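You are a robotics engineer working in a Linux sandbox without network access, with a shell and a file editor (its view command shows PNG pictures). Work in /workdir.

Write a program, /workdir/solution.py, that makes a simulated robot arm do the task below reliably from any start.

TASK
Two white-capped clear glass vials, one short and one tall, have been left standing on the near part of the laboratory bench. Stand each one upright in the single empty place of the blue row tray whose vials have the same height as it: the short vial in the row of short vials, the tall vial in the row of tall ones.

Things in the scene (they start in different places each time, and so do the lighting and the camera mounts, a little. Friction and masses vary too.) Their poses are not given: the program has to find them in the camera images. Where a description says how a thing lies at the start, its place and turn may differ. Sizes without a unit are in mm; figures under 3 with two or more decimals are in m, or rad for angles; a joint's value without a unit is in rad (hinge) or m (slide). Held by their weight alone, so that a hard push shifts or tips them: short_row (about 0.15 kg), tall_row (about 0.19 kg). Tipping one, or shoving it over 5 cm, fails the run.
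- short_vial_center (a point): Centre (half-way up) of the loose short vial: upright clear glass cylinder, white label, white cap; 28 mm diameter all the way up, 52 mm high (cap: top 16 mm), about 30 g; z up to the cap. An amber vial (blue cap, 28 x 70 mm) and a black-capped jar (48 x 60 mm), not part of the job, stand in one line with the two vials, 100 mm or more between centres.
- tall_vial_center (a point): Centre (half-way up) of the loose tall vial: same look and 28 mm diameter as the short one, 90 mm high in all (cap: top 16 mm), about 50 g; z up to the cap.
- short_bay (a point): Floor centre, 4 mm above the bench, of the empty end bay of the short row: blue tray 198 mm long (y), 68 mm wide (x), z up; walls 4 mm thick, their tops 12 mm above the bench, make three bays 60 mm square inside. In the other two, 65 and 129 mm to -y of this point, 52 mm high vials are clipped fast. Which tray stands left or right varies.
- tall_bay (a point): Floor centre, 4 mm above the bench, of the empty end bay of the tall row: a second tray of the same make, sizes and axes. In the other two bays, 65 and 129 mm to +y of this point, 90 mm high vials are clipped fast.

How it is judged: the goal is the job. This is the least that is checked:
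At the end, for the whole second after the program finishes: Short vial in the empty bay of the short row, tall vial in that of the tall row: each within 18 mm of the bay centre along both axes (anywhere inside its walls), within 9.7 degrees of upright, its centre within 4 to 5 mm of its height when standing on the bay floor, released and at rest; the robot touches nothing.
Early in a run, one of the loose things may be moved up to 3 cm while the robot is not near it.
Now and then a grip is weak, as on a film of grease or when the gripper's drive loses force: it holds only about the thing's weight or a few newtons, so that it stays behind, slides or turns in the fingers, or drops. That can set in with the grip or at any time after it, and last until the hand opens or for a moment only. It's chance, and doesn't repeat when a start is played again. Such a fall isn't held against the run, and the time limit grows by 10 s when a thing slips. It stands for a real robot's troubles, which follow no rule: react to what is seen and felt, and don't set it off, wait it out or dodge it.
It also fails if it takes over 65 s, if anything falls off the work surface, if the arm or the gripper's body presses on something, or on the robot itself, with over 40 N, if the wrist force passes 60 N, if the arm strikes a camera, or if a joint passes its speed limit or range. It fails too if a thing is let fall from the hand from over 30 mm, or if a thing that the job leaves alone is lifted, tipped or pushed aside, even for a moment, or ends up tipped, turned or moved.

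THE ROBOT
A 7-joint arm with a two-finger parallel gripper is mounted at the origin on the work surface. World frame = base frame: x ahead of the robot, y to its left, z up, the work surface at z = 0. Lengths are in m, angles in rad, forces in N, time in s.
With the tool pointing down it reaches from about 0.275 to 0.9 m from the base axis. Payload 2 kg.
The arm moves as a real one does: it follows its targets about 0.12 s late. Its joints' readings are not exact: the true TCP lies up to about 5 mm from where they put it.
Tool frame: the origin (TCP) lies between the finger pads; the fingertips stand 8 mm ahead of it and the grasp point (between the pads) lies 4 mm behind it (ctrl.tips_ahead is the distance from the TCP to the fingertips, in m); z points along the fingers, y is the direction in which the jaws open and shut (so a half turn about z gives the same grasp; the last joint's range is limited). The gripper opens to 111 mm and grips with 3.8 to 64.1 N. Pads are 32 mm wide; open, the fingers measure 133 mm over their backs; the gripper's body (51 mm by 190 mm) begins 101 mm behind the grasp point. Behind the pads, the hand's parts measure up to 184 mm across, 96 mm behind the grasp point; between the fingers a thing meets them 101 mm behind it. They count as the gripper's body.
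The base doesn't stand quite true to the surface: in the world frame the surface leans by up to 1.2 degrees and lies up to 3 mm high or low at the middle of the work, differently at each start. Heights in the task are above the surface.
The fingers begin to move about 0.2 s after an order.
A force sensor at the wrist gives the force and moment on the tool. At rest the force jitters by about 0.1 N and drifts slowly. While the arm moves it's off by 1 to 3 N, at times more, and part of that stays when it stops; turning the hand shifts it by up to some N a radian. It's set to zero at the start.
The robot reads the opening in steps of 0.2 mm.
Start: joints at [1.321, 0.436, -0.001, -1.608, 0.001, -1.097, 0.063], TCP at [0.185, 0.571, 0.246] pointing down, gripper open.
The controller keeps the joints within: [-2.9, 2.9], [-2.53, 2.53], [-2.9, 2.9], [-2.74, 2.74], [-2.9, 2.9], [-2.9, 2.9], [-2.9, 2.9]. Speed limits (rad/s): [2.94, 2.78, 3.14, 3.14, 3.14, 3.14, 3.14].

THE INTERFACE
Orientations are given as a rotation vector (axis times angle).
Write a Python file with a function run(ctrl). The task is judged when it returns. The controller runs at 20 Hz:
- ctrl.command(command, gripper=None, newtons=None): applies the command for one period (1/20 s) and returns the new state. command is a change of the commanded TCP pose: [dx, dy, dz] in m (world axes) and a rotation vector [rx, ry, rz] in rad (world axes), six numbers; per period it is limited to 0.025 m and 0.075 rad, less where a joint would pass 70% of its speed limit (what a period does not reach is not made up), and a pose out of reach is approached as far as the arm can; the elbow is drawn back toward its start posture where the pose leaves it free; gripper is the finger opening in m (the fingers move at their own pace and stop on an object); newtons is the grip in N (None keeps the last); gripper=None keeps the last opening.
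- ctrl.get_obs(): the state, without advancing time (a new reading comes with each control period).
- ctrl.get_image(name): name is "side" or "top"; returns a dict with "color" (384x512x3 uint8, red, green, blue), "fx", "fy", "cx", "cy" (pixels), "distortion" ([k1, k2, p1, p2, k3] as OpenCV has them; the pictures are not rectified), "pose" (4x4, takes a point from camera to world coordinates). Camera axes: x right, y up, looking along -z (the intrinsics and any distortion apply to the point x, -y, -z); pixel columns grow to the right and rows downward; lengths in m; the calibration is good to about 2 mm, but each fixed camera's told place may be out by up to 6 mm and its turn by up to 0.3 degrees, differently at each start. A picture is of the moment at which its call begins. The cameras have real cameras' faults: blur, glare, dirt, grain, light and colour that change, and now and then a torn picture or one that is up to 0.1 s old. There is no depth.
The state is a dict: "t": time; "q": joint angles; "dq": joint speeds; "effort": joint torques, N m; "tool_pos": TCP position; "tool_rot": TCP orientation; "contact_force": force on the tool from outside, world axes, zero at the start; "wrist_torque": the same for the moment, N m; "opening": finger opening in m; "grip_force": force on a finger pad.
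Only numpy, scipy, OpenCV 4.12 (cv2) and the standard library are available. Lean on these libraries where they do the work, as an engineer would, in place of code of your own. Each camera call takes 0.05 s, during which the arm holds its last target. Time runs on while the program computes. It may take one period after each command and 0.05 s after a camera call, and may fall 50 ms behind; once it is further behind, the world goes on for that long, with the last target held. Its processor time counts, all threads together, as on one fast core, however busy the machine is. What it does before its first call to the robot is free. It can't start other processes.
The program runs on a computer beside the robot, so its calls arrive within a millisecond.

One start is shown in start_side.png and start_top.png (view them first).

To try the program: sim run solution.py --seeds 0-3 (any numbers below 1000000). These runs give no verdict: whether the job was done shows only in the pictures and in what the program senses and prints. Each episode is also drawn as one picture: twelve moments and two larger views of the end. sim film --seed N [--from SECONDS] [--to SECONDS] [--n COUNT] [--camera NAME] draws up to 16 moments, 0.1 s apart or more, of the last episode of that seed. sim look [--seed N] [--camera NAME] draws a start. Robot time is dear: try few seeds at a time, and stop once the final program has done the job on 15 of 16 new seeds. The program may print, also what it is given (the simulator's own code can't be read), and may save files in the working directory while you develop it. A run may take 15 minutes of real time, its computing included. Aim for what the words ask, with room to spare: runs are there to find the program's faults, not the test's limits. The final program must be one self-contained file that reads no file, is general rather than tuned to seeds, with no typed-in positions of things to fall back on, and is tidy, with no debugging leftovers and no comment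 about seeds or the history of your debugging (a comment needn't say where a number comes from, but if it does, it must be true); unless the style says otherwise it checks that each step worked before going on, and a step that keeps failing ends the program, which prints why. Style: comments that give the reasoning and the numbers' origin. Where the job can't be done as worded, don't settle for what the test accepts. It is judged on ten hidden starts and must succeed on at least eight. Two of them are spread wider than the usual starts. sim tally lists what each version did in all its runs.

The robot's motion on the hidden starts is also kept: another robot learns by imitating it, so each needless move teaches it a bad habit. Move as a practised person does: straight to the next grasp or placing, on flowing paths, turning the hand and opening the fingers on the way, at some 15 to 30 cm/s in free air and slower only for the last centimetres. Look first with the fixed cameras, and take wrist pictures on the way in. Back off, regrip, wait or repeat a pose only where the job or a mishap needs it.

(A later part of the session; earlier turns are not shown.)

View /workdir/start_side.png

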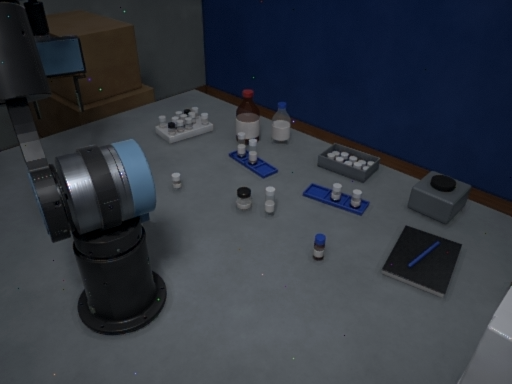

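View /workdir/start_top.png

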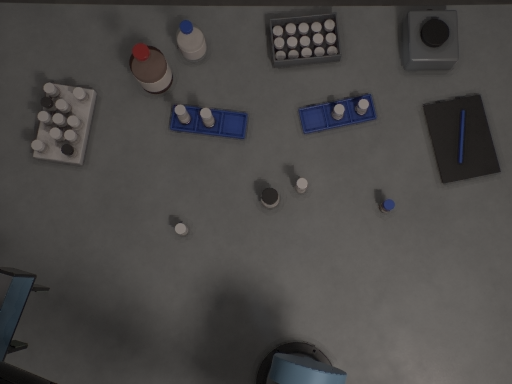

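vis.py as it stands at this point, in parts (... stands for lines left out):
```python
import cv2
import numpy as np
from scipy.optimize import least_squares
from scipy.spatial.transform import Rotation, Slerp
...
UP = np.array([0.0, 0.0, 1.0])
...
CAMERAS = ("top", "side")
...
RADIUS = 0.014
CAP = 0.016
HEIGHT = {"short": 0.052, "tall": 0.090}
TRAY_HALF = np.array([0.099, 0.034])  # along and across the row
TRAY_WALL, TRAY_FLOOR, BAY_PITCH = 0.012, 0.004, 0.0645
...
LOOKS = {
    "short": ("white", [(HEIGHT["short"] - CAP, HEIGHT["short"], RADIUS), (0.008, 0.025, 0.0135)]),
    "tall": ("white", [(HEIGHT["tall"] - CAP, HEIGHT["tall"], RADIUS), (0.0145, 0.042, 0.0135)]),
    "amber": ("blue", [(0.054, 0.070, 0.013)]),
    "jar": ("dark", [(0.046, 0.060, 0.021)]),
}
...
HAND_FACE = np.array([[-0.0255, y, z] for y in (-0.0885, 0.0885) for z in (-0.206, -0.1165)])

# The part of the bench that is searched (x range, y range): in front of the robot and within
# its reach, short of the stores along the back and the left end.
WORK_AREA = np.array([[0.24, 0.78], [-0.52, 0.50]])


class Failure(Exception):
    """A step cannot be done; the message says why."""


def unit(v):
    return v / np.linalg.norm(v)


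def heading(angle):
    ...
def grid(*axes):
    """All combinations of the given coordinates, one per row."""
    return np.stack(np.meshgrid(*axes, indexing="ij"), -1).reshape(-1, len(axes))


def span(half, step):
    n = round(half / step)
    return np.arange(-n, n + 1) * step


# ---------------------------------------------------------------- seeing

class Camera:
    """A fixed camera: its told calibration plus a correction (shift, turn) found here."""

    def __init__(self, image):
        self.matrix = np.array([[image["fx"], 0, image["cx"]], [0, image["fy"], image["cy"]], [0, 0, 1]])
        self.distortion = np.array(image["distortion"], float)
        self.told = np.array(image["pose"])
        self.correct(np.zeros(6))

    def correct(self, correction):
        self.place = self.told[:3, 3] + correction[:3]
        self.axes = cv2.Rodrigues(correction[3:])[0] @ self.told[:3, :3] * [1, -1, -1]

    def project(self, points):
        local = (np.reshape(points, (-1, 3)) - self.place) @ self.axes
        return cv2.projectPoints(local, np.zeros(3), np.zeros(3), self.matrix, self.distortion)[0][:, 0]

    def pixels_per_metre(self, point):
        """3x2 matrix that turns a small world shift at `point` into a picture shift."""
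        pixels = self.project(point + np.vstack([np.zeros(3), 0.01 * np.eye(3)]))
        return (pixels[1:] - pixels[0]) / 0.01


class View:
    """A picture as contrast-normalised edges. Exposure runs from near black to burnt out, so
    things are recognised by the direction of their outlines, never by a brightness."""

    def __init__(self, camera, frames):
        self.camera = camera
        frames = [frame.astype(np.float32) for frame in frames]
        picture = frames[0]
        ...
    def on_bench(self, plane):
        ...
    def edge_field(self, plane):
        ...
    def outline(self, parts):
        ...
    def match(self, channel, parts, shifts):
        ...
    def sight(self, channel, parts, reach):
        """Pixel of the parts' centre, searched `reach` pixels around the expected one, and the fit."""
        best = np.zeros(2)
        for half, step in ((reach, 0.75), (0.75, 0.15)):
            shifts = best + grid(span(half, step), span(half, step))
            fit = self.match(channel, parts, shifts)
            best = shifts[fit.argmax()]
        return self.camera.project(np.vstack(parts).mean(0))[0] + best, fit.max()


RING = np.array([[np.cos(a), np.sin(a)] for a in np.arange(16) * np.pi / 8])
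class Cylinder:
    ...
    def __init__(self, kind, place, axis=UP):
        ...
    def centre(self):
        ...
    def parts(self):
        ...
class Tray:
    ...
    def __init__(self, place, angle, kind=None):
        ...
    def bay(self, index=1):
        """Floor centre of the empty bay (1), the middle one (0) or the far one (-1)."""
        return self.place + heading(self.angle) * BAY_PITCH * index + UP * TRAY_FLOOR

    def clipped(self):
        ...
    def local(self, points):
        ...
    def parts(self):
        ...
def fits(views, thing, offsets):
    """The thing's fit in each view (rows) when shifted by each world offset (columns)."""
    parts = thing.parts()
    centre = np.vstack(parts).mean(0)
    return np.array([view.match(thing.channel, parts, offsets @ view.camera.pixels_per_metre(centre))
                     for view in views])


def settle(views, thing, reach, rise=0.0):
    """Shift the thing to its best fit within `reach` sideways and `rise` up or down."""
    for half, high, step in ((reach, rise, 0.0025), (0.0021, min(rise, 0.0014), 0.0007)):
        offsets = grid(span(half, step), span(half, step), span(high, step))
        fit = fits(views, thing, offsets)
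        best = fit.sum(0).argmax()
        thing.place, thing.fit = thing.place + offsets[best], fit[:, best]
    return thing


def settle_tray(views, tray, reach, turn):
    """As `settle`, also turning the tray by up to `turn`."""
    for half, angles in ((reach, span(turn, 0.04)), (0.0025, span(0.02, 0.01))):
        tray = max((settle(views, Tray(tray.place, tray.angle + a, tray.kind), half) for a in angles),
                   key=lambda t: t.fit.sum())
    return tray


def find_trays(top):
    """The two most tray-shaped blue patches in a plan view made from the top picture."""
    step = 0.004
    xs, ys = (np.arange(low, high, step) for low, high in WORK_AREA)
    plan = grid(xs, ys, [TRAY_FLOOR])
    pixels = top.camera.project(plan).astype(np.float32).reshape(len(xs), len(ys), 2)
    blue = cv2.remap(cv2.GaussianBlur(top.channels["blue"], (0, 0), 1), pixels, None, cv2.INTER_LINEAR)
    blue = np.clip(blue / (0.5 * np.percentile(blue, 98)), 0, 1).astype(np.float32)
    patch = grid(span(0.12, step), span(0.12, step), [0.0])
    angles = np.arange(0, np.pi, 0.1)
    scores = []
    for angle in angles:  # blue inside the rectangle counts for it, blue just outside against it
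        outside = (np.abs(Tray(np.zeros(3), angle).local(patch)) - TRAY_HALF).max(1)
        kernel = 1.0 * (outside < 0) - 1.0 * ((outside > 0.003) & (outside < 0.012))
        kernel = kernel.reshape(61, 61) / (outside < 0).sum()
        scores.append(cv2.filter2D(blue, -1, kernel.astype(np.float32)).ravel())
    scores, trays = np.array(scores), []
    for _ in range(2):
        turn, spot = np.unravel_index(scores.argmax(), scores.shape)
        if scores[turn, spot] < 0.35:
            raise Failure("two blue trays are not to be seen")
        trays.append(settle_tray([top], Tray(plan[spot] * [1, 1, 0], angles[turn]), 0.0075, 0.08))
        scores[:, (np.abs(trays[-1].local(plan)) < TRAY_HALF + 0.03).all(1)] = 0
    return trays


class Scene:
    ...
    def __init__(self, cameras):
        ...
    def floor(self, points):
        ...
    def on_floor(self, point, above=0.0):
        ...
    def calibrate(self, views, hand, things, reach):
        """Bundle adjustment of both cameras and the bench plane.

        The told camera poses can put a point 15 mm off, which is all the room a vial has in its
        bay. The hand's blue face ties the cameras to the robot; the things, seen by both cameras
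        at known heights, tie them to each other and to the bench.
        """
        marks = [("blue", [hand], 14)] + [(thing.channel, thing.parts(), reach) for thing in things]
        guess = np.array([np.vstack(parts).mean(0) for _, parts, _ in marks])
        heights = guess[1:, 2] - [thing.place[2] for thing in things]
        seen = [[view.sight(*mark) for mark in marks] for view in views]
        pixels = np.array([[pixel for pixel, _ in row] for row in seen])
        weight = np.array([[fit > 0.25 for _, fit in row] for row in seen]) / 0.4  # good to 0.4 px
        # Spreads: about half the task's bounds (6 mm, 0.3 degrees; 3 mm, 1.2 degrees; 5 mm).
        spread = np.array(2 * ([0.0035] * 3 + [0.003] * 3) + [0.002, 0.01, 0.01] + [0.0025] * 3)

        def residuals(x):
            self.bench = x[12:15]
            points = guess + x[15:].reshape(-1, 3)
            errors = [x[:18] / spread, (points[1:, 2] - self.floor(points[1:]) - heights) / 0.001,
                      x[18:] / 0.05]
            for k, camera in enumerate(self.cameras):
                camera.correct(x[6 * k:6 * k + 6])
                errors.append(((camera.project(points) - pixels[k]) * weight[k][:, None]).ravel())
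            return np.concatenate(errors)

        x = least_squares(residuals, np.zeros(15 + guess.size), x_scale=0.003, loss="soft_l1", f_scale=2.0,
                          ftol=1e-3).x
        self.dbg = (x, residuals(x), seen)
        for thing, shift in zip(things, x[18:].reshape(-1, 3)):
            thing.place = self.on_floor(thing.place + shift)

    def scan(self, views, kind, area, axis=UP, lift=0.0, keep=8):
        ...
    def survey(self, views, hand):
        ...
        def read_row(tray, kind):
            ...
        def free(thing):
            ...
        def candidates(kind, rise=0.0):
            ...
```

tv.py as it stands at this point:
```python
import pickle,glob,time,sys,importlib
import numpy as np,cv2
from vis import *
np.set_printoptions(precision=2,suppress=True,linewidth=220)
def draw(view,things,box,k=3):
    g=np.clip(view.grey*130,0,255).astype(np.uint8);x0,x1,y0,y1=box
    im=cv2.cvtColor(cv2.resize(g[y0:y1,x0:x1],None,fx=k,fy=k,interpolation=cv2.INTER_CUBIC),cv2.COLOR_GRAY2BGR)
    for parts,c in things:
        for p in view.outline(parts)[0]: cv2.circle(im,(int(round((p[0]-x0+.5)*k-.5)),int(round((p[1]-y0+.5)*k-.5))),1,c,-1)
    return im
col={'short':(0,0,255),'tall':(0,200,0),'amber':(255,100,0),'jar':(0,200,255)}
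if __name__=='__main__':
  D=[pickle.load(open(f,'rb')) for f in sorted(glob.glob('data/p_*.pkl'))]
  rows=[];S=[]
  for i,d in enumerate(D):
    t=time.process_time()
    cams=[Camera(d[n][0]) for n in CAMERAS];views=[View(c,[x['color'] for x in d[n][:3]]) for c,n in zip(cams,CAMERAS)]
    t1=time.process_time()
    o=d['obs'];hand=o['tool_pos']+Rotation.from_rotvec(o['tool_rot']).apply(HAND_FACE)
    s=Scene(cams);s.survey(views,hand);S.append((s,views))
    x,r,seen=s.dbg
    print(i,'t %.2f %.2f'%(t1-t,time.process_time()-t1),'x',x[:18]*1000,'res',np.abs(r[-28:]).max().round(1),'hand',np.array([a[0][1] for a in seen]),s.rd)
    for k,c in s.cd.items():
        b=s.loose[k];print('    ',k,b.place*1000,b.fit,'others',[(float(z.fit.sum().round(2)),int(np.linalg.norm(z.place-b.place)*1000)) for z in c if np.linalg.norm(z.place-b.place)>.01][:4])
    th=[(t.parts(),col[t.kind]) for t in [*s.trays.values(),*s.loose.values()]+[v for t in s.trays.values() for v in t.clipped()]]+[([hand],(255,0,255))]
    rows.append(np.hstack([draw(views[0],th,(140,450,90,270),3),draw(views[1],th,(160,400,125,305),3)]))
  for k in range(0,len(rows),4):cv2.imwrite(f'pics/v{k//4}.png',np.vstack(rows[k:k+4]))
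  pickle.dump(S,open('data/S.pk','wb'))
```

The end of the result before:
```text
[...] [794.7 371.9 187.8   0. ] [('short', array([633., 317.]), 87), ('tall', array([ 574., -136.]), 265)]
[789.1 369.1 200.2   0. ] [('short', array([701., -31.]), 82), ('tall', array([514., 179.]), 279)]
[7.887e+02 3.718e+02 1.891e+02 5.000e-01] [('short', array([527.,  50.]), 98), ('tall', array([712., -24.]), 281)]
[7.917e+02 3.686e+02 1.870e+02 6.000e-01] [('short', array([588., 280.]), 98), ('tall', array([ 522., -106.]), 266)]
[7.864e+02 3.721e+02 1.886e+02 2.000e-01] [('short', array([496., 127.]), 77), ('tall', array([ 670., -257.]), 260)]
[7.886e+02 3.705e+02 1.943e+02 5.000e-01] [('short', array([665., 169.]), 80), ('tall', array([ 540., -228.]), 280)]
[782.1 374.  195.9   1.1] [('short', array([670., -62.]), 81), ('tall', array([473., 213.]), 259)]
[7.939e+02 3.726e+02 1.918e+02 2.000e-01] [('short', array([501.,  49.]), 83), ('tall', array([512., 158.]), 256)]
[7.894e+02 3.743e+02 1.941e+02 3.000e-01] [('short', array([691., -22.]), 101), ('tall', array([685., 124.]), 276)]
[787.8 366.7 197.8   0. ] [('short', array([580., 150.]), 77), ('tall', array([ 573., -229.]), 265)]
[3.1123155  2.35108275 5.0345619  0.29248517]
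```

```bash
cd /workdir; cat > solution.py <<'E'
"""Stand the loose short and tall vials in the empty bays of their row trays.

1. Survey: outlines of known size are matched in both fixed cameras, and the cameras are
   calibrated on the hand.
2. Each vial is fetched along rounded arches. Pictures taken on the way catch what was moved.
3. It is set down by touch and then looked for in its bay. A vial that slipped away is searched
   for and fetched again; a lying one is taken with a leaning hand that then swings it upright.

Units are m, rad, s and N. A hand pose is (x, y, z, yaw, tilt): yaw is the heading of the tool's
x axis, and tilt turns the fingers from straight down toward that heading.
"""
from collections import deque

import cv2
import numpy as np
from scipy.optimize import least_squares
from scipy.spatial.transform import Rotation

cv2.setNumThreads(1)  # processor time counts over all threads, so more would gain nothing

UP = np.array([0.0, 0.0, 1.0])
CAMERAS = ("top", "side")

# Sizes from the task description.
RADIUS, CAP = 0.014, 0.016
HEIGHT = {"short": 0.052, "tall": 0.090}
TRAY_HALF = np.array([0.099, 0.034])  # along and across the row
TRAY_WALL, TRAY_FLOOR, BAY_PITCH = 0.012, 0.004, 0.0645
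BAY_PLAY = 0.016  # (60 mm bay - 28 mm vial) / 2
TIPS, PAD_HALF, FINGER = 0.008, 0.016, 0.011  # tips ahead of the TCP, half width, thickness
PERIOD, LAG = 0.05, 0.12

# What shows of each thing: its colour channel and its opaque bands (cap, label) as (bottom, top,
# radius). Full heights and the white caps are from the task; the rest was read off pictures.
LOOKS = {
    "short": ("white", [(HEIGHT["short"] - CAP, HEIGHT["short"], RADIUS), (0.008, 0.025, 0.0135)]),
    "tall": ("white", [(HEIGHT["tall"] - CAP, HEIGHT["tall"], RADIUS), (0.0145, 0.042, 0.0135)]),
    "amber": ("blue", [(0.054, 0.070, 0.013)]),
    "jar": ("dark", [(0.046, 0.060, 0.021)]),
}
# The blue face of the gripper's body in the tool frame, measured in a close side picture.
HAND_FACE = np.array([[-0.0255, y, z] for y in (-0.0885, 0.0885) for z in (-0.206, -0.1165)])
# Arm dimensions, fitted to logged joint angles and tool poses.
SHOULDER, WRIST_TO_TCP = np.array([0.0, 0.0, 0.308]), 0.347

# The free part of the bench (x range, y range). Behind it and to its left stand stores, of which
# the tallest, a bottle, measured 0.2 m in the pictures.
WORK_AREA = np.array([[0.26, 0.76], [-0.50, 0.48]])
STORES_HEIGHT = 0.21

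# Height of the TCP above the vial's bottom. The fingertips stay 14 mm or more above the tray's
# walls, and the pads cover the upper half of the vial, so it hangs stably and can slide far.
GRIP_HEIGHT = {"short": 0.030, "tall": 0.048}
GRIP_FORCE = 15.0  # 30 times the tall vial's weight, yet it lets a vial slide before 60 N build up
WIDE, NARROW = 0.070, 0.052  # openings: 21 mm beside the vial, or 12 mm where room is short
MARGIN = 0.02  # clearance kept in free air; the calibrated cameras are good to about 5 mm
CRUISE, ACCELERATION, TURN_RATE = 0.27, 0.9, 0.9
TOUCH = 3.0  # change of wrist force that counts as contact: above its error in slow motion
TRIES = 4


class Failure(Exception):
    """A step cannot be done; the message says why."""


def unit(v):
    return v / np.linalg.norm(v)


def heading(angle):
    return np.array([np.cos(angle), np.sin(angle), 0.0])


def bearing(point):
    return np.arctan2(point[..., 1], point[..., 0])


def grid(*axes):
    """All combinations of the given coordinates, one per row."""
    return np.stack(np.meshgrid(*axes, indexing="ij"), -1).reshape(-1, len(axes))


def span(half, step):
    n = round(half / step)
    return np.arange(-n, n + 1) * step


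def square(half, step):
    """Level offsets that fill a square."""
    return grid(span(half, step), span(half, step), [0.0])


# ---------------------------------------------------------------------------------- things

class Cylinder:
    """A vial or the jar: `place` is the centre of its bottom and `axis` points to its cap."""
    RING = np.array([heading(a)[:2] for a in np.arange(16) * np.pi / 8])

    def __init__(self, kind, place, axis=UP):
        self.kind, self.place, self.axis = kind, np.array(place, float), axis
        self.channel, self.bands = LOOKS[kind]
        self.height = self.bands[0][1]
        self.radius = 0.024 if kind == "jar" else RADIUS
        self.fit = np.zeros(len(CAMERAS))
        self.patches = []

    @property
    def centre(self):
        return self.place + self.axis * self.height / 2

    @property
    def upright(self):
        return self.axis[2] > 0.99

    def parts(self):
        """The corners of each opaque band."""
        side = unit(np.cross(self.axis, [1.0, 0, 0] if self.axis[2] > 0.9 else UP))
        ring = self.RING @ [side, np.cross(self.axis, side)]
        return [np.vstack([self.place + self.axis * z + ring * r for z in (low, high)])
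                for low, high, r in self.bands]

    def spheres(self):
        """Rows of (x, y, z, radius) that stand for the thing in clearance checks."""
        along = np.linspace(0.008, self.height - 0.008, 5)
        return np.c_[self.place + np.outer(along, self.axis), np.full(5, self.radius)]


class Tray:
    """A row tray: `place` is the centre of its underside and `angle` heads to the empty bay."""
    channel = "blue"

    def __init__(self, place, angle, kind=None):
        self.kind, self.place, self.angle = kind, np.array(place, float), angle
        self.axes = np.array([heading(angle), heading(angle + np.pi / 2), UP])
        self.fit = np.zeros(len(CAMERAS))

    def bay(self, index=1):
        """Floor centre of the empty bay (1), the middle one (0) or the far one (-1)."""
        return self.place + self.axes[0] * BAY_PITCH * index + UP * TRAY_FLOOR

    def clipped(self):
        return [Cylinder(self.kind, self.bay(index)) for index in (0, -1)]

    def outside(self, points):
        """How far points lie outside the tray's footprint (negative within it)."""
        return (np.abs((points - self.place) @ self.axes[:2].T) - TRAY_HALF).max(-1)

    def parts(self):
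        return [self.place + grid(*np.outer(TRAY_HALF, [-1, 1]), [0, TRAY_WALL]) @ self.axes]

    def spheres(self):
        (length, width), r = TRAY_HALF - 0.003, TRAY_WALL / 2
        walls = np.vstack([grid(np.linspace(-length, length, 13), [-width, width], [r]),
                           grid(np.linspace(-length, length, 4), [-width / 2, 0, width / 2], [r])])
        return np.vstack([np.c_[self.place + walls @ self.axes, np.full(len(walls), r)],
                          *(vial.spheres() for vial in self.clipped())])


# ---------------------------------------------------------------------------------- seeing

class Camera:
    """A fixed camera: its told calibration plus a correction (shift, turn) found here."""

    def __init__(self, image):
        self.matrix = np.array([[image["fx"], 0, image["cx"]], [0, image["fy"], image["cy"]], [0, 0, 1]])
        self.distortion = np.array(image["distortion"], float)
        self.told = np.array(image["pose"])
        self.correct(np.zeros(6))

    def correct(self, correction):
        self.place = self.told[:3, 3] + correction[:3]
        self.axes = cv2.Rodrigues(correction[3:])[0] @ self.told[:3, :3] * [1, -1, -1]

    def project(self, points):
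        local = (np.reshape(points, (-1, 3)) - self.place) @ self.axes
        return cv2.projectPoints(local, np.zeros(3), np.zeros(3), self.matrix, self.distortion)[0][:, 0]

    def shifts(self, point, offsets):
        """The picture shifts that small world offsets at `point` cause."""
        pixels = self.project(point + np.vstack([np.zeros(3), 0.01 * np.eye(3)]))
        return (offsets @ (pixels[1:] - pixels[0]) / 0.01).astype(np.float32)


class View:
    """A picture as contrast-normalised edges. Exposure runs from near black to burnt out, so
    things are recognised by their outlines, never by a brightness."""

    def __init__(self, camera, frames):
        self.camera = camera
        frames = [frame.astype(np.float32) for frame in frames]
        picture = frames[0]
        if len(frames) == 3:  # the median of three drops a torn frame and thins the grain
            a, b, c = (frame * float(picture.mean() / frame.mean()) for frame in frames)
            picture = np.maximum(np.minimum(a, b), np.minimum(np.maximum(a, b), c))
        # The bench is grey and fills most of the work area, so it gives the white balance.
        probes = grid(np.linspace(*WORK_AREA[0], 15), np.linspace(*WORK_AREA[1], 25), [0.0])
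        self.probes = camera.project(probes).astype(np.float32)[None]
        picture = picture + 4  # keeps the logarithm of black pixels tame
        level = np.median(self.on_bench(picture), axis=0)
        red, green, blue = (plane / float(k) for plane, k in zip(cv2.split(picture), level))
        self.white, self.blue = cv2.log((red + green + blue) / 3), blue - red
        self.fields = {}

    def on_bench(self, plane):
        return cv2.remap(plane, self.probes, None, cv2.INTER_NEAREST, borderMode=cv2.BORDER_REPLICATE)[0]

    def edges(self, channel):
        """The channel's gradient over its local strength, with a floor above the bench's grain.
        For the hand "local" is wide, so that the arm's faint edges next to it count for little."""
        if channel not in self.fields:
            plane = {"white": self.white, "dark": -self.white, "blue": self.blue,
                     "hand": np.maximum(self.blue, 0)}[channel]
            plane = cv2.GaussianBlur(plane, (0, 0), 0.7)
            gx, gy = (cv2.Sobel(plane, cv2.CV_32F, *order, scale=0.125) for order in ((1, 0), (0, 1)))
            power = gx * gx + gy * gy
            floor = 6 * float(np.median(self.on_bench(power))) + 0.003 ** 2
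            local = 4 * cv2.blur(power, (41, 41)) if channel == "hand" else cv2.GaussianBlur(power, (0, 0), 1.5)
            strength = cv2.sqrt(local + floor)
            self.fields[channel] = cv2.merge([gx / strength, gy / strength])
        return self.fields[channel]

    def drop_edges_of(self, earlier):
        """Keep only the white edges that are new since an earlier view."""
        now, then = self.edges("white"), earlier.edges("white")
        old = (now * then).sum(2) / ((now * now).sum(2) + 1e-3)
        self.fields["white"] = now * (1 - np.clip(old, 0, 1))[..., None]

    def outline(self, parts):
        """Points and inward normals on the silhouettes of convex parts, the cap first."""
        hulls = [cv2.convexHull(self.camera.project(part).astype(np.float32))[:, 0] for part in parts]
        points, normals = [], []
        for hull in hulls:
            sides = np.diff(hull, axis=0, append=hull[:1])
            lengths = np.hypot(*sides.T)
            ends = np.cumsum(lengths)
            count = int(min(max(ends[-1] / 2, 16), 70))
            along = (np.arange(count) + 0.5) / count * ends[-1]
            k = np.searchsorted(ends, along)
            tangent = sides[k] / lengths[k, None]
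            on = hull[k + 1 - len(hull)] - tangent * (ends[k] - along)[:, None]
            if points:  # the label shows no edge under the cap or within a pixel of it
                shown = [cv2.pointPolygonTest(hulls[0], point, True) < -1 for point in on.tolist()]
                on, tangent = on[shown], tangent[shown]
            points.append(on)
            normals.append(tangent[:, ::-1] * [-1, 1])
        return np.vstack(points).astype(np.float32), np.vstack(normals).astype(np.float32)

    def match(self, channel, parts, shifts):
        """The outline's fit at each picture shift: above 1 when crisp, under 0.5 by chance."""
        points, normals = self.outline(parts)
        u, v = (np.add.outer(shifts[:, k], points[:, k]) for k in (0, 1))
        edges = cv2.remap(self.edges(channel), u, v, cv2.INTER_LINEAR)
        inward = edges[..., 0] * normals[:, 0] + edges[..., 1] * normals[:, 1]
        if channel == "white":  # against the light, a white side is darker than the bench
            inward = np.maximum(inward, -0.5 * inward)
        return inward.mean(1)

    def sight(self, channel, parts, reach):
        """Pixel of the parts' centre, searched `reach` pixels around the expected one, and the fit."""
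        best = np.zeros(2)
        for half, step in ((reach, 0.75), (0.75, 0.15)):
            shifts = (best + square(half, step)[:, :2]).astype(np.float32)
            fit = self.match(channel, parts, shifts)
            best = shifts[fit.argmax()]
        return self.camera.project(np.vstack(parts).mean(0))[0] + best, fit.max()


class Patch:
    """How a thing looked in the survey. Even where its outline is faint, this finds it again."""
    REACH = 24  # pixels: a 3 cm move, with some to spare, in either camera

    def __init__(self, view, thing):
        corners = view.camera.project(np.vstack(thing.parts())).round().astype(np.int32)
        self.corner, self.channel, self.place = corners.min(0) - 2, thing.channel, thing.place.copy()
        self.size = corners.max(0) + 3 - self.corner
        mask = np.zeros(self.size[::-1], np.uint8)
        cv2.fillConvexPoly(mask, cv2.convexHull(corners - self.corner), 1)
        self.mask = cv2.dilate(mask, np.ones((3, 3), np.uint8))
        self.template = self.cut(view, 0)
        self.lookalikes = self.correlate(view)

    def cut(self, view, border):
        (u, v), (width, height) = self.corner - border, self.size + 2 * border
        move = np.array([[1.0, 0, -u], [0, 1, -v]])
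        return cv2.warpAffine(view.edges(self.channel), move, (int(width), int(height)), flags=cv2.INTER_NEAREST)

    def correlate(self, view):
        likeness = cv2.matchTemplate(self.cut(view, self.REACH), self.template, cv2.TM_CCORR_NORMED, mask=self.mask)
        return np.nan_to_num(likeness, posinf=0, neginf=0)

    def likeness(self, view, places):
        """The correlation with the thing at each place: now, and as it was in the survey."""
        where = view.camera.shifts(self.place, places - self.place)[None] + self.REACH
        return [cv2.remap(table, where, None, cv2.INTER_CUBIC)[0] for table in (self.correlate(view), self.lookalikes)]


def fits(views, thing, offsets):
    """The thing's fit in each view (rows) when shifted by each world offset (columns)."""
    parts = thing.parts()
    centre = np.vstack(parts).mean(0)
    return np.array([view.match(thing.channel, parts, view.camera.shifts(centre, offsets)) for view in views])


def score(thing):
    return thing.fit.sum()


def shift_to_best(views, thing, offsets):
    fit = fits(views, thing, offsets)
    best = fit.sum(0).argmax()
    thing.place, thing.fit = thing.place + offsets[best], fit[:, best]
    return thing


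def settle(views, thing, reach, rise=0.0):
    """Shift the thing to its best fit within `reach` sideways and `rise` up or down."""
    for half, high, step in ((reach, rise, 0.0025), (0.0021, min(rise, 0.0014), 0.0007)):
        shift_to_best(views, thing, grid(span(half, step), span(half, step), span(high, step)))
    return thing


def settle_tray(views, tray, reach, turn):
    """As `settle`, also turning the tray by up to `turn`."""
    for offsets, angles in ((square(reach, 0.003), span(turn, 0.04)), (square(0.002, 0.0007), span(0.02, 0.01))):
        tray = max((shift_to_best(views, Tray(tray.place, tray.angle + a, tray.kind), offsets) for a in angles),
                   key=score)
    return tray


def find_trays(top):
    """The two most tray-shaped blue patches in a plan view made from the top picture."""
    step = 0.005
    xs, ys = (np.arange(low, high + 0.03, step) for low, high in WORK_AREA)
    plan = grid(xs, ys, [0.0])
    pixels = top.camera.project(plan).astype(np.float32).reshape(len(xs), len(ys), 2)
    blue = cv2.remap(cv2.GaussianBlur(top.blue, (0, 0), 1), pixels, None, cv2.INTER_LINEAR)
    blue = np.clip(blue / (0.5 * np.percentile(blue, 98)), 0, 1).astype(np.float32)
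    window, angles, scores = square(0.12, step), np.arange(0, np.pi, 0.1), []
    for angle in angles:  # blue within the rectangle counts for it, blue just outside against it
        outside = Tray(np.zeros(3), angle).outside(window).reshape(len(span(0.12, step)), -1)
        kernel = (1.0 * (outside < 0) - ((outside > 0.003) & (outside < 0.012))) / (outside < 0).sum()
        scores.append(cv2.filter2D(blue, -1, kernel).ravel())
    scores, trays = np.array(scores), []
    for _ in range(2):
        turn, spot = np.unravel_index(scores.argmax(), scores.shape)
        if scores[turn, spot] < 0.35:  # a tray with two vials in it gives about 0.8
            raise Failure("two blue trays are not to be seen")
        trays.append(settle_tray([top], Tray(plan[spot], angles[turn]), 0.009, 0.08))
        scores[:, trays[-1].outside(plan) < 0.03] = 0
    return trays


class Scene:
    """The calibrated cameras, the bench and the things on it, found in the first views."""

    def __init__(self, views, hand_face):
        self.first_views = views
        self.cameras = [view.camera for view in views]
        self.bench = np.zeros(3)  # height at the middle of the work area, slope in x, slope in y
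        self.loose = {}

        trays = find_trays(views[0])
        self.calibrate(hand_face, trays, 10)
        readings = [[self.read_row(tray, kind) for tray, kind in zip(order, HEIGHT)]
                    for order in (trays, trays[::-1])]
        self.trays = {tray.kind: tray for _, tray in max(readings, key=lambda r: r[0][0] + r[1][0])}

        # The amber vial and the jar show well in any light, so they refine the calibration.
        for kind in ("amber", "jar"):
            self.loose[kind] = max(self.candidates(views[:1], kind, rise=0.0075), key=score)
        self.calibrate(hand_face, [*self.trays.values(), *self.loose.values()], 3)

        # A short vial's outline also fits part of a tall one, so they are chosen as a pair.
        shorts, talls = (self.candidates(views, kind) for kind in HEIGHT)
        pairs = [(s, t) for s in shorts for t in talls if np.linalg.norm(s.place - t.place) > 0.04]
        if not pairs:
            raise Failure("two white-capped vials are not to be seen")
        self.loose["short"], self.loose["tall"] = max(pairs, key=lambda pair: sum(map(score, pair)))
        for kind, thing in self.loose.items():
            if score(thing) < 1.15:  # the faintest vials gave 1.5; clutter gives up to about 1.1
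                raise Failure(f"the {kind} one of the loose things is not to be seen")
            thing.patches = [Patch(view, thing) for view in views]

    def floor(self, points):
        return self.bench[0] + (points[..., :2] - WORK_AREA.mean(1)) @ self.bench[1:]

    def on_floor(self, point, above=0.0):
        return np.append(point[:2], self.floor(point) + above)

    def calibrate(self, hand_face, things, reach):
        """Bundle adjustment of both cameras and the bench plane.

        The told camera poses can put a point 15 mm off, which is all the play a vial has in its
        bay. The hand's blue face ties the cameras to the robot; the things, seen by both cameras
        at known heights, tie them to each other and to the bench.
        """
        marks = [("hand", [hand_face], 10)] + [(thing.channel, thing.parts(), reach) for thing in things]
        guess = np.array([np.vstack(parts).mean(0) for _, parts, _ in marks])
        heights = guess[1:, 2] - [thing.place[2] for thing in things]
        seen = [[view.sight(*mark) for mark in marks] for view in self.first_views]
        pixels = np.array([[pixel for pixel, _ in row] for row in seen])
        usable = np.array([[fit for _, fit in row] for row in seen]) > [0.3] + [0.8] * len(things)
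        # About half the task's bounds: cameras 6 mm, 0.3 deg; bench 3 mm, 1.2 deg; TCP 5 mm.
        spread = np.array(2 * ([0.0035] * 3 + [0.003] * 3) + [0.002, 0.01, 0.01] + [0.0025] * 3)

        def residuals(x):
            self.bench = x[12:15]
            points = guess + x[15:].reshape(-1, 3)
            errors = [x[:18] / spread, x[18:] / 0.05, (points[1:, 2] - self.floor(points[1:]) - heights) / 0.001]
            for k, camera in enumerate(self.cameras):
                camera.correct(x[6 * k:6 * k + 6])
                errors.append(((camera.project(points) - pixels[k]) * usable[k][:, None] / 0.4).ravel())  # px
            return np.concatenate(errors)

        x = least_squares(residuals, np.zeros(15 + guess.size), x_scale=0.003, loss="soft_l1", f_scale=2.0,
                          ftol=1e-2).x
        residuals(x)  # leaves the cameras and the bench at the solution
        for thing, shift in zip(things, x[18:].reshape(-1, 3)):
            thing.place = self.on_floor(thing.place + shift)

    def read_row(self, tray, kind):
        """The fit of two `kind` vials clipped into the tray, and the tray turned to suit them."""
        near = grid(span(0.003, 0.0015), span(0.003, 0.0015), span(0.003, 0.003))
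        ways = [Tray(tray.place, tray.angle + turn, kind) for turn in (0, np.pi)]
        totals = [sum(score(shift_to_best(self.first_views, vial, near)) for vial in way.clipped()) for way in ways]
        return max(totals), ways[int(np.argmax(totals))]

    def scan(self, views, model, area):
        """The best match per 8 cm tile of `area`, best first; `model` makes a thing at a place."""
        offsets = square(0.04, 0.004)
        tiles = grid(*(np.arange(low + 0.04, high + 0.02, 0.08) for low, high in area), [0.0])
        return sorted((shift_to_best(views, model(self.on_floor(tile)), offsets) for tile in tiles),
                      key=score, reverse=True)

    def vacant(self, thing):
        """Whether the thing keeps out of the other loose things."""
        return all(np.linalg.norm((thing.centre - other.centre)[:2]) > 0.025
                   for kind, other in self.loose.items() if kind != thing.kind)

    def candidates(self, views, kind, rise=0.0):
        """The likeliest places on the open bench for an upright thing."""
        found = [thing for thing in self.scan(views, lambda place: Cylinder(kind, place), WORK_AREA)
                 if self.vacant(thing) and all(tray.outside(thing.place) > 0.005 for tray in self.trays.values())]
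        return [settle(self.first_views, thing, 0.005, rise) for thing in found[:5]]

    def track(self, views):
        """Follow things that were moved since the survey; returns whether any was.

        A thing that the arm merely hides matches nowhere, and keeps its place."""
        moved = False
        offsets = square(0.036, 0.0015)
        for thing in self.loose.values():
            if thing.patches:
                places = np.vstack([thing.place, thing.patches[0].place + offsets])
                now, then = np.stack([patch.likeness(view, places) for patch, view in zip(thing.patches, views)], 1)
                best = now.sum(0).argmax()
                gain = now[:, best] - now[:, 0]
                # A true match gives 0.6 to 0.9. It must be new there, and no view may disagree.
                if ((now[:, best] > 0.55) & (gain > 0.15) & (now[:, best] > then[:, best] + 0.1)).any() \
                        and gain.sum() > 0.15 and not ((now[:, 0] > 0.7) & (gain < -0.2)).any():
                    thing.place, moved = self.on_floor(places[best]), True
        for kind, tray in self.trays.items():
            here = fits(views, tray, np.zeros((1, 3)))[:, 0]
            if here.max() < 0.7:  # an unhidden tray gives about 1.1
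                found = settle_tray(views, tray, 0.033, 0.16)
                if found.fit.max() > 0.8 and score(found) > here.sum() + 0.3:
                    self.trays[kind], moved = found, True
        return moved

    def stands_in_bay(self, views, kind):
        """Whether a vial is seen upright in the row's bay; if so, its place is noted."""
        tray = self.trays[kind]
        vial = shift_to_best(views, Cylinder(kind, tray.bay()), square(BAY_PLAY + 0.002, 0.001) @ tray.axes)
        # The vial clipped in the next bay shows what fit to expect in this light.
        near = square(0.002, 0.001)
        expected = shift_to_best(self.first_views, tray.clipped()[0], near).fit
        seen = (vial.fit > np.maximum(0.75 * expected, 0.55)).any()
        if seen:
            self.loose[kind] = vial
        return seen

    def search(self, views, kind, near):
        """Find a lost vial, standing or lying, among the edges that are new since the survey."""
        for view, first in zip(views, self.first_views):
            view.drop_edges_of(first)
        area = np.c_[near[:2] - 0.24, near[:2] + 0.24]
        height = HEIGHT[kind]

        def lying(cap, yaw, pitch=0.0, bands=2):
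            axis = heading(yaw) * np.cos(pitch) + UP * np.sin(pitch)
            vial = Cylinder(kind, cap - axis * (height - CAP / 2), axis)
            vial.bands = vial.bands[:bands]
            return vial

        def cap_of(vial):
            return vial.place + vial.axis * (height - CAP / 2)

        standing = self.scan(views, lambda place: Cylinder(kind, place), area)[:4]
        found = [settle(views, vial, 0.005, 0.005) for vial in standing]
        # Caps are found first, on the bench or on a tray; the vial is then swung around each.
        caps = [cap for yaw in np.arange(4) * np.pi / 4 for level in (RADIUS, RADIUS + 0.008)
                for cap in self.scan(views, lambda place: lying(place + UP * level, yaw, bands=1), area)[:3]]
        near_by = grid(span(0.004, 0.002), span(0.004, 0.002), span(0.004, 0.004))
        swung = [shift_to_best(views, lying(cap_of(cap), yaw), near_by)
                 for cap in sorted(caps, key=score)[-10:] for yaw in np.arange(0, 2 * np.pi, 0.2)]
        for vial in sorted(filter(self.vacant, swung), key=score)[-6:]:
            on_tray = any(tray.outside(vial.centre) < height / 2 for tray in self.trays.values())
            found += [settle(views, lying(cap_of(vial), bearing(vial.axis) + turn, pitch), 0.0025, 0.0025)
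                      for turn in span(0.1, 0.05) for pitch in span(0.2 * on_tray, 0.1)]
        return max(filter(self.vacant, found), key=score, default=None)

    def spheres(self, but=None):
        things = [*self.trays.values(), *(thing for kind, thing in self.loose.items() if kind != but)]
        return np.vstack([thing.spheres() for thing in things])


# -------------------------------------------------------------------------------- planning

def tool_axes(poses):
    """Rotation matrices of hand poses."""
    yaw, tilt = np.atleast_2d(poses)[:, 3:].T
    return Rotation.from_euler("ZYX", np.c_[yaw, -tilt, np.full_like(yaw, np.pi)]).as_matrix()


def hand_boxes(opening):
    """Fingers, body and wrist as (centre, half sizes) in the tool frame."""
    fingers = [([0, side * (opening + FINGER) / 2, TIPS - 0.055], [PAD_HALF, FINGER / 2, 0.055]) for side in (-1, 1)]
    return np.array(fingers + [([0, 0, -0.155], [0.026, 0.095, 0.055]), ([0, 0, -0.3], [0.06, 0.06, 0.09])])


def clearance(poses, spheres, opening, load=None):
    """The gap between the hand, with any vial it holds, and the nearest sphere, for each pose."""
    local = (spheres[:, :3] - poses[:, None, :3]) @ tool_axes(poses)
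    gaps = [np.linalg.norm(np.maximum(np.abs(local - centre) - half, 0), axis=2) for centre, half in hand_boxes(opening)]
    if load is not None:  # a capsule from the TCP to as far as the vial could slide out
        along = np.clip(-local @ load.axis, 0, load.height - RADIUS / 2)
        gaps.append(np.linalg.norm(local + along[..., None] * load.axis, axis=2) - RADIUS)
    return (np.min(gaps, axis=0) - spheres[:, 3]).min(1)


def awkwardness(poses, spheres, opening):
    """Cost of hand poses at the bench: 1 is about as bad as a quarter turn of the hand."""
    axes = tool_axes(poses)
    cost = 40 * (np.maximum(0.025 - clearance(poses, spheres, opening), 0) / 0.025) ** 2
    body = poses[:, None, :3] + grid([-0.026, 0.026], [-0.095, 0.095], [-0.1, -0.21]) @ axes.transpose(0, 2, 1)
    beyond = np.maximum((body[..., :2] - WORK_AREA[:, 1]).max(2), 0) * (body[..., 2] < STORES_HEIGHT)
    cost += 40 * beyond.max(1)
    # The wrist must stay well off the robot's own column and within the 0.95 m of the arm.
    wrist = poses[:, :3] - WRIST_TO_TCP * axes[:, :, 2]
    cost += 100 * np.maximum(0.33 - np.hypot(*wrist[:, :2].T), 0)
    cost += 100 * np.maximum(np.linalg.norm(wrist - SHOULDER, axis=1) - 0.86, 0)
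    # The last joint is about (bearing - yaw) and ends at 2.9; the elbow's swing takes up to 0.6.
    return cost + 50 * np.maximum(np.abs(bearing(wrist) - poses[:, 3]) - 2.2, 0)


def place_poses(load, bay, yaws):
    """Hand poses that stand `load` (a vial in the tool frame) on the bay's centre."""
    tilt = np.arctan2(load.axis[0], -load.axis[2])
    poses = np.c_[np.zeros((len(yaws), 3)), yaws, np.full(len(yaws), tilt)]
    poses[:, :3] = bay - tool_axes(poses) @ load.place
    return poses


def in_hand(vial, pose):
    """The vial in the tool frame, once the jaws have centred it."""
    axes = tool_axes(pose)[0]
    return Cylinder(vial.kind, (vial.place - pose[:3]) @ axes * [1, 0, 1], unit(vial.axis @ axes * [1, 0, 1]))


YAWS = span(np.pi, np.pi / 18)


def plan_place(scene, load, from_yaw):
    """The best pose for setting the load down in its bay, and its cost."""
    poses = place_poses(load, scene.trays[load.kind].bay(), YAWS)
    # The tray's own rim lies under the fingertips whatever the yaw, so only tall things count.
    spheres = scene.spheres(but=load.kind)
    cost = awkwardness(poses, spheres[spheres[:, 3] > TRAY_WALL], NARROW) + np.abs(YAWS - from_yaw) / (np.pi / 2)
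    return poses[cost.argmin()], cost.min()


def plan_grasp(scene, vial, from_yaw):
    """The best grasp pose and opening, counting the placing that follows."""
    if vial.upright:
        grip = vial.place + UP * GRIP_HEIGHT[vial.kind]
        poses = np.array([[*grip, yaw, 0.0] for yaw in YAWS[np.abs(YAWS - from_yaw) < 1.7]])
    else:
        # The quarter turn that rights the vial is shared between a lean toward its cap now and
        # the opposite lean at the bay. The pads' lowest corner goes 10 mm below the vial's axis.
        grip, poses = vial.place + vial.axis * (GRIP_HEIGHT[vial.kind] + 0.004), []
        for half_turns in (-1, 0, 1):
            for lean in np.radians([30, 38, 45, 55]):
                lift = TIPS * np.cos(lean) + PAD_HALF * np.sin(lean) - 0.010
                poses.append([*(grip + UP * lift), bearing(vial.axis) + half_turns * np.pi,
                              lean if half_turns else -lean])
        poses = np.array(poses)
    spheres = scene.spheres(but=vial.kind)
    if vial.upright:
        spheres = spheres[spheres[:, 3] > TRAY_WALL]
    options = []
    for opening, extra in ((WIDE, 0.0), (NARROW, 1.0)):
        cost = awkwardness(poses, spheres, opening) + extra + np.abs(poses[:, 3] - from_yaw) / (np.pi / 2)
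        options += [(c, pose, opening) for c, pose in zip(cost, poses)]
    options = sorted(options, key=lambda option: option[0])[:8]
    _, pose, opening = min(options, key=lambda o: o[0] + 0.9 * plan_place(scene, in_hand(vial, o[1]), o[1][3])[1])
    if clearance(pose[None], spheres[spheres[:, 3] > TRAY_WALL], opening)[0] < 0.002:
        raise Failure(f"there is no room for the fingers around the {vial.kind} vial")
    return pose, opening


def arch(start, goal, heights):
    """Poses on a path up to heights[0], across to heights[1] and down, with rounded corners.
    The hand turns while it goes across."""
    corners = [start, np.r_[start[:2], heights[0], start[3:]], np.r_[goal[:2], heights[1], goal[3:]], goal]
    poses, s = [start[None]], np.linspace(0, 1, 16)[:, None]
    for k in (1, 2):
        before, corner, after = corners[k - 1:k + 2]
        ends = []
        for other, upright in ((before, k == 1), (after, k == 2)):
            length = np.linalg.norm((other - corner)[:3]) + 1e-9
            ends.append(corner + (other - corner) * (min(0.04 / length, 1.0) if upright else min(0.08 / length, 0.5)))
        poses.append((1 - s) ** 2 * ends[0] + 2 * s * (1 - s) * corner + s ** 2 * ends[1])
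    return resample(np.vstack(poses + [goal[None]]), 0.004)


def path_lengths(poses):
    """Distance along a path, turning included so that it keeps to TURN_RATE at cruising speed."""
    steps = np.diff(poses, axis=0)
    turning = np.linalg.norm(steps[:, 3:], axis=1) * CRUISE / TURN_RATE
    return np.r_[0, np.cumsum(np.maximum(np.linalg.norm(steps[:, :3], axis=1), turning))]


def interpolate(x, xs, rows):
    return np.stack([np.interp(x, xs, column) for column in rows.T], -1)


def resample(poses, step):
    lengths = path_lengths(poses)
    return interpolate(np.linspace(0, lengths[-1], int(lengths[-1] / step) + 3), lengths, poses)


def plan_path(start, goal, spheres, opening, load=None, leave=0.0):
    """The lowest arch that keeps MARGIN from everything, rising straight up to `leave` first."""
    heights = np.array([max(start[2], leave + 0.03), goal[2] + 0.055])
    for _ in range(25):
        path = arch(start, goal, heights)
        probes = path[::3]
        from_ends = np.array([np.linalg.norm((probes - end)[:, [0, 1, 3, 4]], axis=1) for end in (start, goal)])
        # Straight above either end the gap is what it is; 4 mm aside the margin starts to apply.
        wanted = np.minimum(MARGIN, 3 * (from_ends.min(0) - 0.004))
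        lack = np.where(wanted > 0, wanted - clearance(probes, spheres, opening, load), 0)
        if lack.max() <= 0:
            break
        share = from_ends[::-1, lack.argmax()]  # the nearer end is raised more
        heights += max(lack.max(), 0.008) * share / share.max()
    return path


def schedule(path, speed, landing):
    """The time of each pose of a path that starts at `speed` and ends at rest. `landing` lists
    (distance from the end, speed limit)."""
    lengths = path_lengths(path)
    steps = np.maximum(np.diff(lengths), 1e-6)
    direction = np.diff(path[:, :3], axis=0) / steps[:, None]
    bend = np.linalg.norm(np.diff(direction, axis=0), axis=1) / steps[1:]
    limit = np.r_[speed, np.minimum(CRUISE, np.sqrt(1.5 * ACCELERATION / (bend + 1e-6))), 0.0]
    for distance, slow in landing:
        limit = np.where(lengths[-1] - lengths <= distance, np.minimum(limit, slow), limit)
    # No point may be faster than the acceleration allows, seen from any other point.
    speeds = np.sqrt((limit ** 2 + 2 * ACCELERATION * np.abs(lengths[:, None] - lengths)).min(1))
    return np.r_[0, np.cumsum(2 * steps / (speeds[1:] + speeds[:-1] + 1e-6))]


# ---------------------------------------------------------------------------------- moving

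class Arm:
    """Turns poses into the controller's steps and keeps the commanded pose."""

    def __init__(self, ctrl):
        self.ctrl = ctrl
        self.state = ctrl.get_obs()
        self.opening = self.state["opening"]
        self.pose = self.measured(0.0)
        self.speed = 0.0
        self.history = deque([(self.state["t"], self.pose)], maxlen=8)
        self.forces = deque([self.state["contact_force"]], maxlen=8)

    def measured(self, near_yaw):
        x_axis, y_axis, z_axis = Rotation.from_rotvec(self.state["tool_rot"]).as_matrix().T
        yaw = near_yaw + (bearing(y_axis) + np.pi / 2 - near_yaw + np.pi) % (2 * np.pi) - np.pi
        return np.r_[self.state["tool_pos"], yaw, np.arctan2(x_axis[2], -z_axis[2])]

    def step(self, pose):
        """One period toward `pose`, within the controller's 25 mm and 0.075 rad."""
        change = pose - self.pose
        change /= max(1, np.linalg.norm(change[:3]) / 0.024, np.linalg.norm(change[3:]) / 0.07)
        before, after = tool_axes(np.array([self.pose, self.pose + change]))
        turn = Rotation.from_matrix(after @ before.T).as_rotvec()
        self.state = self.ctrl.command(np.r_[change[:3], turn], gripper=self.opening, newtons=GRIP_FORCE)
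        self.pose = self.pose + change
        self.history.append((self.state["t"], self.pose))
        self.forces.append(self.state["contact_force"])
        # The controller drops what a joint's speed does not allow. If the arm is further from its
        # delayed target than ordinary tracking explains, the kept pose is corrected by the excess.
        times, poses = map(np.array, zip(*self.history))
        error = self.measured(self.pose[3]) - interpolate(self.state["t"] - LAG, times, poses)
        allowed = np.array([0.004] * 3 + [0.03] * 2) + 2 * np.abs(poses[-3:] - self.pose).max(0)
        excess = error - np.clip(error, -allowed, allowed)
        self.pose = self.pose + excess
        self.history = deque(zip(times, poses + excess), maxlen=8)

    def hold(self, seconds):
        for _ in range(round(seconds / PERIOD)):
            self.step(self.pose)

    def push(self):
        """The upward force that came on within the last 0.2 s or so; older error cancels."""
        return self.forces[-1][2] - np.median([force[2] for force in self.forces][:4])

    @property
    def holding(self):
        return abs(self.state["opening"] - 2 * RADIUS) < 0.005


class Job:
    def __init__(self, ctrl):
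        self.ctrl, self.arm = ctrl, Arm(ctrl)
        state = self.arm.state
        hand_face = state["tool_pos"] + Rotation.from_rotvec(state["tool_rot"]).apply(HAND_FACE)
        self.scene = Scene(self.still_views(), hand_face)
        self.released, self.done = set(), set()  # set down; and also seen to stand in the bay
        self.leave = 0.0  # height up to which the hand must next go straight up

    def still_views(self, cameras=None):
        shots = [[self.ctrl.get_image(name) for name in CAMERAS] for _ in range(3)]
        cameras = cameras or [Camera(image) for image in shots[0]]
        return [View(camera, [shot[k]["color"] for shot in shots]) for k, camera in enumerate(cameras)]

    def glance(self):
        """A look spread over several periods: each `next` does what fits between two commands.
        The last one yields whether something was moved."""
        views = []
        for name, camera in zip(CAMERAS, self.scene.cameras):
            views.append(View(camera, [self.ctrl.get_image(name)["color"]]))
            for channel in ("white", "blue", "dark"):
                views[-1].edges(channel)
            yield False
        self.done |= {kind for kind in self.released - self.done if self.scene.stands_in_bay(views, kind)}
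        yield self.scene.track(views)

    def follow(self, path, landing=(), looks=(), loaded=False, feel=0.0):
        """Run along a path, glancing when the distances in `looks` remain, and stopping on
        contact within the last `feel`. Returns "arrived", "moved", "touched" or "lost"."""
        arm = self.arm
        times, lengths = schedule(path, arm.speed, landing), path_lengths(path)
        looks = [distance for distance in looks if distance < lengths[-1]]
        clock, look, last = 0.0, None, self.ctrl.get_obs()["t"] - PERIOD
        while clock < times[-1]:
            now = self.ctrl.get_obs()["t"]
            before = np.interp(clock, times, lengths)
            elapsed = min(now - last, 2 * PERIOD)
            clock, last = clock + elapsed, now
            arm.step(interpolate(clock, times, path))
            left = lengths[-1] - np.interp(clock, times, lengths)
            arm.speed = (lengths[-1] - left - before) / elapsed
            if loaded and not arm.holding:
                return "lost"
            if left < feel and arm.push() > TOUCH:
                return self.stop_at_contact()
            if look is None and looks and left < looks[0]:
                look, looks = self.glance(), looks[1:]
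            if look is not None:
                moved = next(look, None)
                if moved:
                    return "moved"
                look = None if moved is None else look
        arm.speed = 0.0
        return "arrived"

    def stop_at_contact(self):
        """Take the target back to where the arm is, so that it stops pressing."""
        arm = self.arm
        arm.speed = 0.0
        arm.step(np.r_[arm.pose[:2], arm.state["tool_pos"][2], arm.pose[3:]])
        return "touched"

    def rise(self, height):
        if height > self.arm.pose[2]:
            self.follow(resample(np.array([self.arm.pose, np.r_[self.arm.pose[:2], height, self.arm.pose[3:]]]), 0.004))

    def fetch(self, kind):
        """Go to the vial and grip it; returns it in the tool frame, or None if it isn't held."""
        arm, scene = self.arm, self.scene
        vial, looks = scene.loose[kind], (0.42, 0.19)
        for _ in range(TRIES):
            pose, opening = plan_grasp(scene, vial, arm.pose[3])
            arm.opening = opening
            path = plan_path(arm.pose, pose, scene.spheres(), opening, leave=self.leave)
            landing = [(0.02, 0.12 if vial.upright else 0.04)]
            outcome = self.follow(path, landing, looks, feel=0.03)
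            self.leave = 0.0
            if outcome != "moved":
                break
        else:
            raise Failure("things keep moving on the bench")
        self.leave = vial.spheres()[:, 2].max() + RADIUS + TIPS
        if outcome == "touched":  # the bench or a tray wall: grip just clear of it, if deep enough
            if arm.pose[2] > pose[2] + 0.012:
                return None
            arm.step(arm.pose + np.r_[UP * 0.002, 0, 0])
        load = in_hand(vial, arm.pose)
        vial.patches = []
        arm.opening = 0.0
        arm.step(arm.pose)
        for _ in self.glance():  # the fingers take about 0.4 s anyway
            arm.step(arm.pose)
        for _ in range(15):
            if arm.holding and arm.state["grip_force"] > 0.7 * GRIP_FORCE:
                return load
            arm.step(arm.pose)
        return None

    def deliver(self, load):
        """Carry the vial to its bay and set it down by touch; returns whether it got there."""
        arm, scene = self.arm, self.scene
        slide = load.height - GRIP_HEIGHT[load.kind] + TIPS  # how much lower a slipping vial can hang
        beyond = 0.008  # the bay's floor is known to about 5 mm
        for _ in range(TRIES):
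            pose = plan_place(scene, load, arm.pose[3])[0] - np.r_[UP * beyond, 0, 0]
            path = plan_path(arm.pose, pose, scene.spheres(but=load.kind), 2 * RADIUS, load, self.leave)
            landing = [(beyond + slide, 0.13), (beyond + 0.007, 0.03)]
            outcome = self.follow(path, landing, (0.2,), loaded=True, feel=beyond + slide + 0.01)
            if outcome != "moved":
                break
            self.leave = 0.0
        else:
            raise Failure("things keep moving on the bench")
        if outcome == "lost":
            return False
        # Open, and rise only once the fingers are off the vial.
        arm.opening = NARROW
        for _ in range(20):
            arm.step(arm.pose)
            if arm.state["opening"] > 2 * RADIUS + 0.004:
                break
        else:
            raise Failure("the fingers do not open")
        vial = scene.loose[load.kind] = Cylinder(load.kind, scene.trays[load.kind].bay())
        self.leave = vial.place[2] + vial.height + TIPS
        self.released.add(load.kind)
        return True

    def recover(self, kind):
        """Find a vial that isn't where it should be, with the arm drawn out of both pictures."""
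        arm, scene = self.arm, self.scene
        self.released.discard(kind)
        near = arm.pose[:3].copy()
        arm.opening, arm.speed = WIDE, 0.0
        arm.hold(0.3)
        # Swung to the left, the arm lies behind the spot for the side camera and beside it for
        # the top one.
        turn = min(bearing(near) + 0.8, 1.2)
        park = np.r_[heading(turn) * 0.45 + UP * 0.24, np.clip(arm.pose[3], turn - 1.5, turn + 1.5), 0.0]
        self.follow(arch(arm.pose, park, [max(arm.pose[2], self.leave + 0.05, 0.18), park[2]]))
        self.leave = 0.0
        arm.hold(0.15)
        previous = None
        for _ in range(TRIES):
            views = self.still_views(scene.cameras)
            if scene.stands_in_bay(views, kind):
                self.done.add(kind)
                return
            vial = scene.search(views, kind, near)
            if vial is not None and score(vial) > 1.15:
                if vial.upright or previous is not None and np.linalg.norm(vial.centre - previous.centre) < 0.004:
                    scene.loose[kind] = vial
                    return
                previous, near = vial, vial.centre
        raise Failure(f"the {kind} vial got away and is not to be seen at rest")

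    def order(self):
        """The two vials in the order that makes the shorter way."""
        def way(kinds):
            stops = [self.arm.pose[:3]]
            for kind in kinds:
                stops += [self.scene.loose[kind].place, self.scene.trays[kind].bay()]
            return np.linalg.norm(np.diff(stops, axis=0), axis=1).sum()
        return min(("short", "tall"), ("tall", "short"), key=way)

    def bring(self, kind):
        for _ in range(TRIES):
            load = self.fetch(kind)
            if load is not None and self.deliver(load):
                return
            print(f"The {kind} vial is not in the hand; looking for it.")
            self.recover(kind)
            if kind in self.done:
                return
        raise Failure(f"the {kind} vial could not be held in {TRIES} tries")

    def run(self):
        todo = self.order()
        for _ in range(TRIES):
            for kind in todo:
                self.bring(kind)
            self.rise(self.leave + 0.045)
            for _ in self.glance():
                pass
            for kind in set(HEIGHT) - self.done:
                self.recover(kind)
            todo = sorted(set(HEIGHT) - self.done)
            if not todo:
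                return
        raise Failure("a vial does not stay upright in its bay")


def run(ctrl):
    try:
        job = Job(ctrl)
        job.run()
    except Failure as reason:
        print(f"Stopped: {reason}.")
        return
    for kind, tray in job.scene.trays.items():
        off = np.linalg.norm((job.scene.loose[kind].place - tray.bay())[:2])
        print(f"The {kind} vial is seen standing in its bay, {1000 * off:.0f} mm from the centre.")
E
cat > tv.py <<'E'
import pickle,glob,time,sys
import numpy as np,cv2
from solution import *
np.set_printoptions(precision=2,suppress=True,linewidth=220)
def draw(view,things,box,k=3):
    g=np.clip(np.exp(view.white)*130,0,255).astype(np.uint8);x0,x1,y0,y1=box
    im=cv2.cvtColor(cv2.resize(g[y0:y1,x0:x1],None,fx=k,fy=k,interpolation=cv2.INTER_CUBIC),cv2.COLOR_GRAY2BGR)
    for parts,c in things:
        for p in view.outline(parts)[0]: cv2.circle(im,(int(round((p[0]-x0+.5)*k-.5)),int(round((p[1]-y0+.5)*k-.5))),1,c,-1)
    return im
col={'short':(0,0,255),'tall':(0,200,0),'amber':(255,100,0),'jar':(0,200,255)}
def mk(d):
    cams=[Camera(d[n][0]) for n in CAMERAS];views=[View(c,[x['color'] for x in d[n][:3]]) for c,n in zip(cams,CAMERAS)]
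    o=d['obs'];hand=o['tool_pos']+Rotation.from_rotvec(o['tool_rot']).apply(HAND_FACE)
    return Scene(views,hand),hand
if __name__=='__main__':
  D=[pickle.load(open(f,'rb')) for f in sorted(glob.glob('data/p_*.pkl'))]
  for i,d in enumerate(D):
    t=time.process_time();s,hand=mk(d);t1=time.process_time()
    v=[View(c,[d[n][3]['color']]) for c,n in zip(s.cameras,CAMERAS)]
    for w in v:[w.edges(c) for c in('white','blue','dark')]
    t2=time.process_time();m=s.track(v);t3=time.process_time()
    p,op=plan_grasp(s,s.loose['short'],1.26);t4=time.process_time();path=plan_path(np.array([.185,.57,.246,1.26,0]),p,s.spheres(),op);t5=time.process_time()
    print(i,'t',np.diff([t,t1,t2,t3,t4,t5]).round(3),m,[s.stands_in_bay(v,k) for k in HEIGHT],'hand',np.array([w.sight('hand',[hand],10)[1] for w in s.first_views]),*[f'{k} {(b.place*1000).round()} {b.fit}' for k,b in s.loose.items() if k in HEIGHT],np.degrees(p[3]).round(),op)
E
python3 tv.py
```

```text
0 t [0.43 0.02 0.02 0.01 0.  ] False [np.False_, np.False_] hand [0.87 0.91] short [496. -24.  -0.] [1.25 0.9 ] tall [ 536. -334.   -0.] [1.17 0.98] 70.0 0.07
1 t [0.46 0.02 0.02 0.01 0.01] False [np.False_, np.False_] hand [0.67 0.87] short [ 526. -215.   -2.] [1.19 0.77] tall [424.  85.   1.] [1.15 0.74] 70.0 0.07
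2 t [0.39 0.01 0.01 0.01 0.01] False [np.False_, np.False_] hand [0.6  0.83] short [509.  -1.   1.] [1.21 0.7 ] tall [507. 225.   2.] [1.1 0.6] 80.0 0.07
3 t [0.39 0.01 0.02 0.01 0.  ] False [np.False_, np.False_] hand [0.77 0.74] short [ 545. -318.   -0.] [1.14 0.58] tall [394. 168.  -2.] [1.14 0.7 ] 70.0 0.07
4 t [0.37 0.02 0.01 0.01 0.  ] False [np.False_, np.False_] hand [0.85 0.88] short [446. 247.   2.] [1.17 0.35] tall [411. 163.   1.] [1.19 0.51] 70.0 0.07
5 t [0.4  0.01 0.01 0.01 0.  ] False [np.False_, np.False_] hand [0.97 1.05] short [491. 195.  -0.] [1.26 1.1 ] tall [470. 103.  -0.] [1.23 1.2 ] 70.0 0.07
6 t [0.44 0.02 0.01 0.01 0.01] False [np.False_, np.False_] hand [0.74 0.95] short [ 423. -173.    1.] [1.22 0.99] tall [466. -79.   1.] [1.25 1.1 ] 70.0 0.07
7 t [0.4  0.01 0.01 0.01 0.  ] False [np.False_, np.False_] hand [0.78 0.82] short [516.  16.   0.] [1.16 0.48] tall [ 358. -242.   -2.] [1.12 0.47] 70.0 0.07
8 t [0.38 0.02 0.01 0.01 0.  ] False [np.False_, np.True_] hand [0.91 1.  ] short [ 523. -311.    2.] [1.13 0.88] tall [696. -14.   3.] [0.65 0.28] 70.0 0.07
9 t [0.44 0.01 0.01 0.01 0.  ] False [np.False_, np.False_] hand [0.68 0.96] short [ 414. -357.   -0.] [0.94 1.09] tall [445.  -5.  -1.] [1.14 1.16] 70.0 0.07
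10 t [0.39 0.01 0.01 0.01 0.  ] False [np.False_, np.False_] hand [0.91 0.87] short [ 542. -170.    0.] [0.88 1.11] tall [539. 290.  -3.] [0.99 1.21] 70.0 0.07
11 t [0.39 0.01 0.01 0.01 0.  ] False [np.False_, np.False_] hand [0.81 0.98] short [546. 127.   1.] [1.24 0.78] tall [427. -53.   0.] [1.18 0.92] 70.0 0.07
12 t [0.39 0.02 0.01 0.01 0.  ] False [np.False_, np.False_] hand [0.8  0.77] short [ 397. -356.    3.] [0.89 0.9 ] tall [ 470. -102.    0.] [1.09 1.06] 70.0 0.07
13 t [0.39 0.01 0.01 0.01 0.01] False [np.False_, np.False_] hand [0.69 0.88] short [ 531. -241.   -1.] [1.21 0.68] tall [ 567. -169.   -1.] [1.2  0.72] 70.0 0.07
14 t [0.38 0.01 0.01 0.01 0.  ] False [np.False_, np.False_] hand [0.7  0.91] short [ 576. -161.    1.] [1.07 0.72] tall [503.  58.  -1.] [1.14 0.81] 70.0 0.07
15 t [0.35 0.01 0.01 0.01 0.  ] False [np.False_, np.False_] hand [0.93 0.92] short [ 411. -144.   -3.] [1.21 0.84] tall [434. 123.  -1.] [1.24 0.91] 0.0 0.07
```

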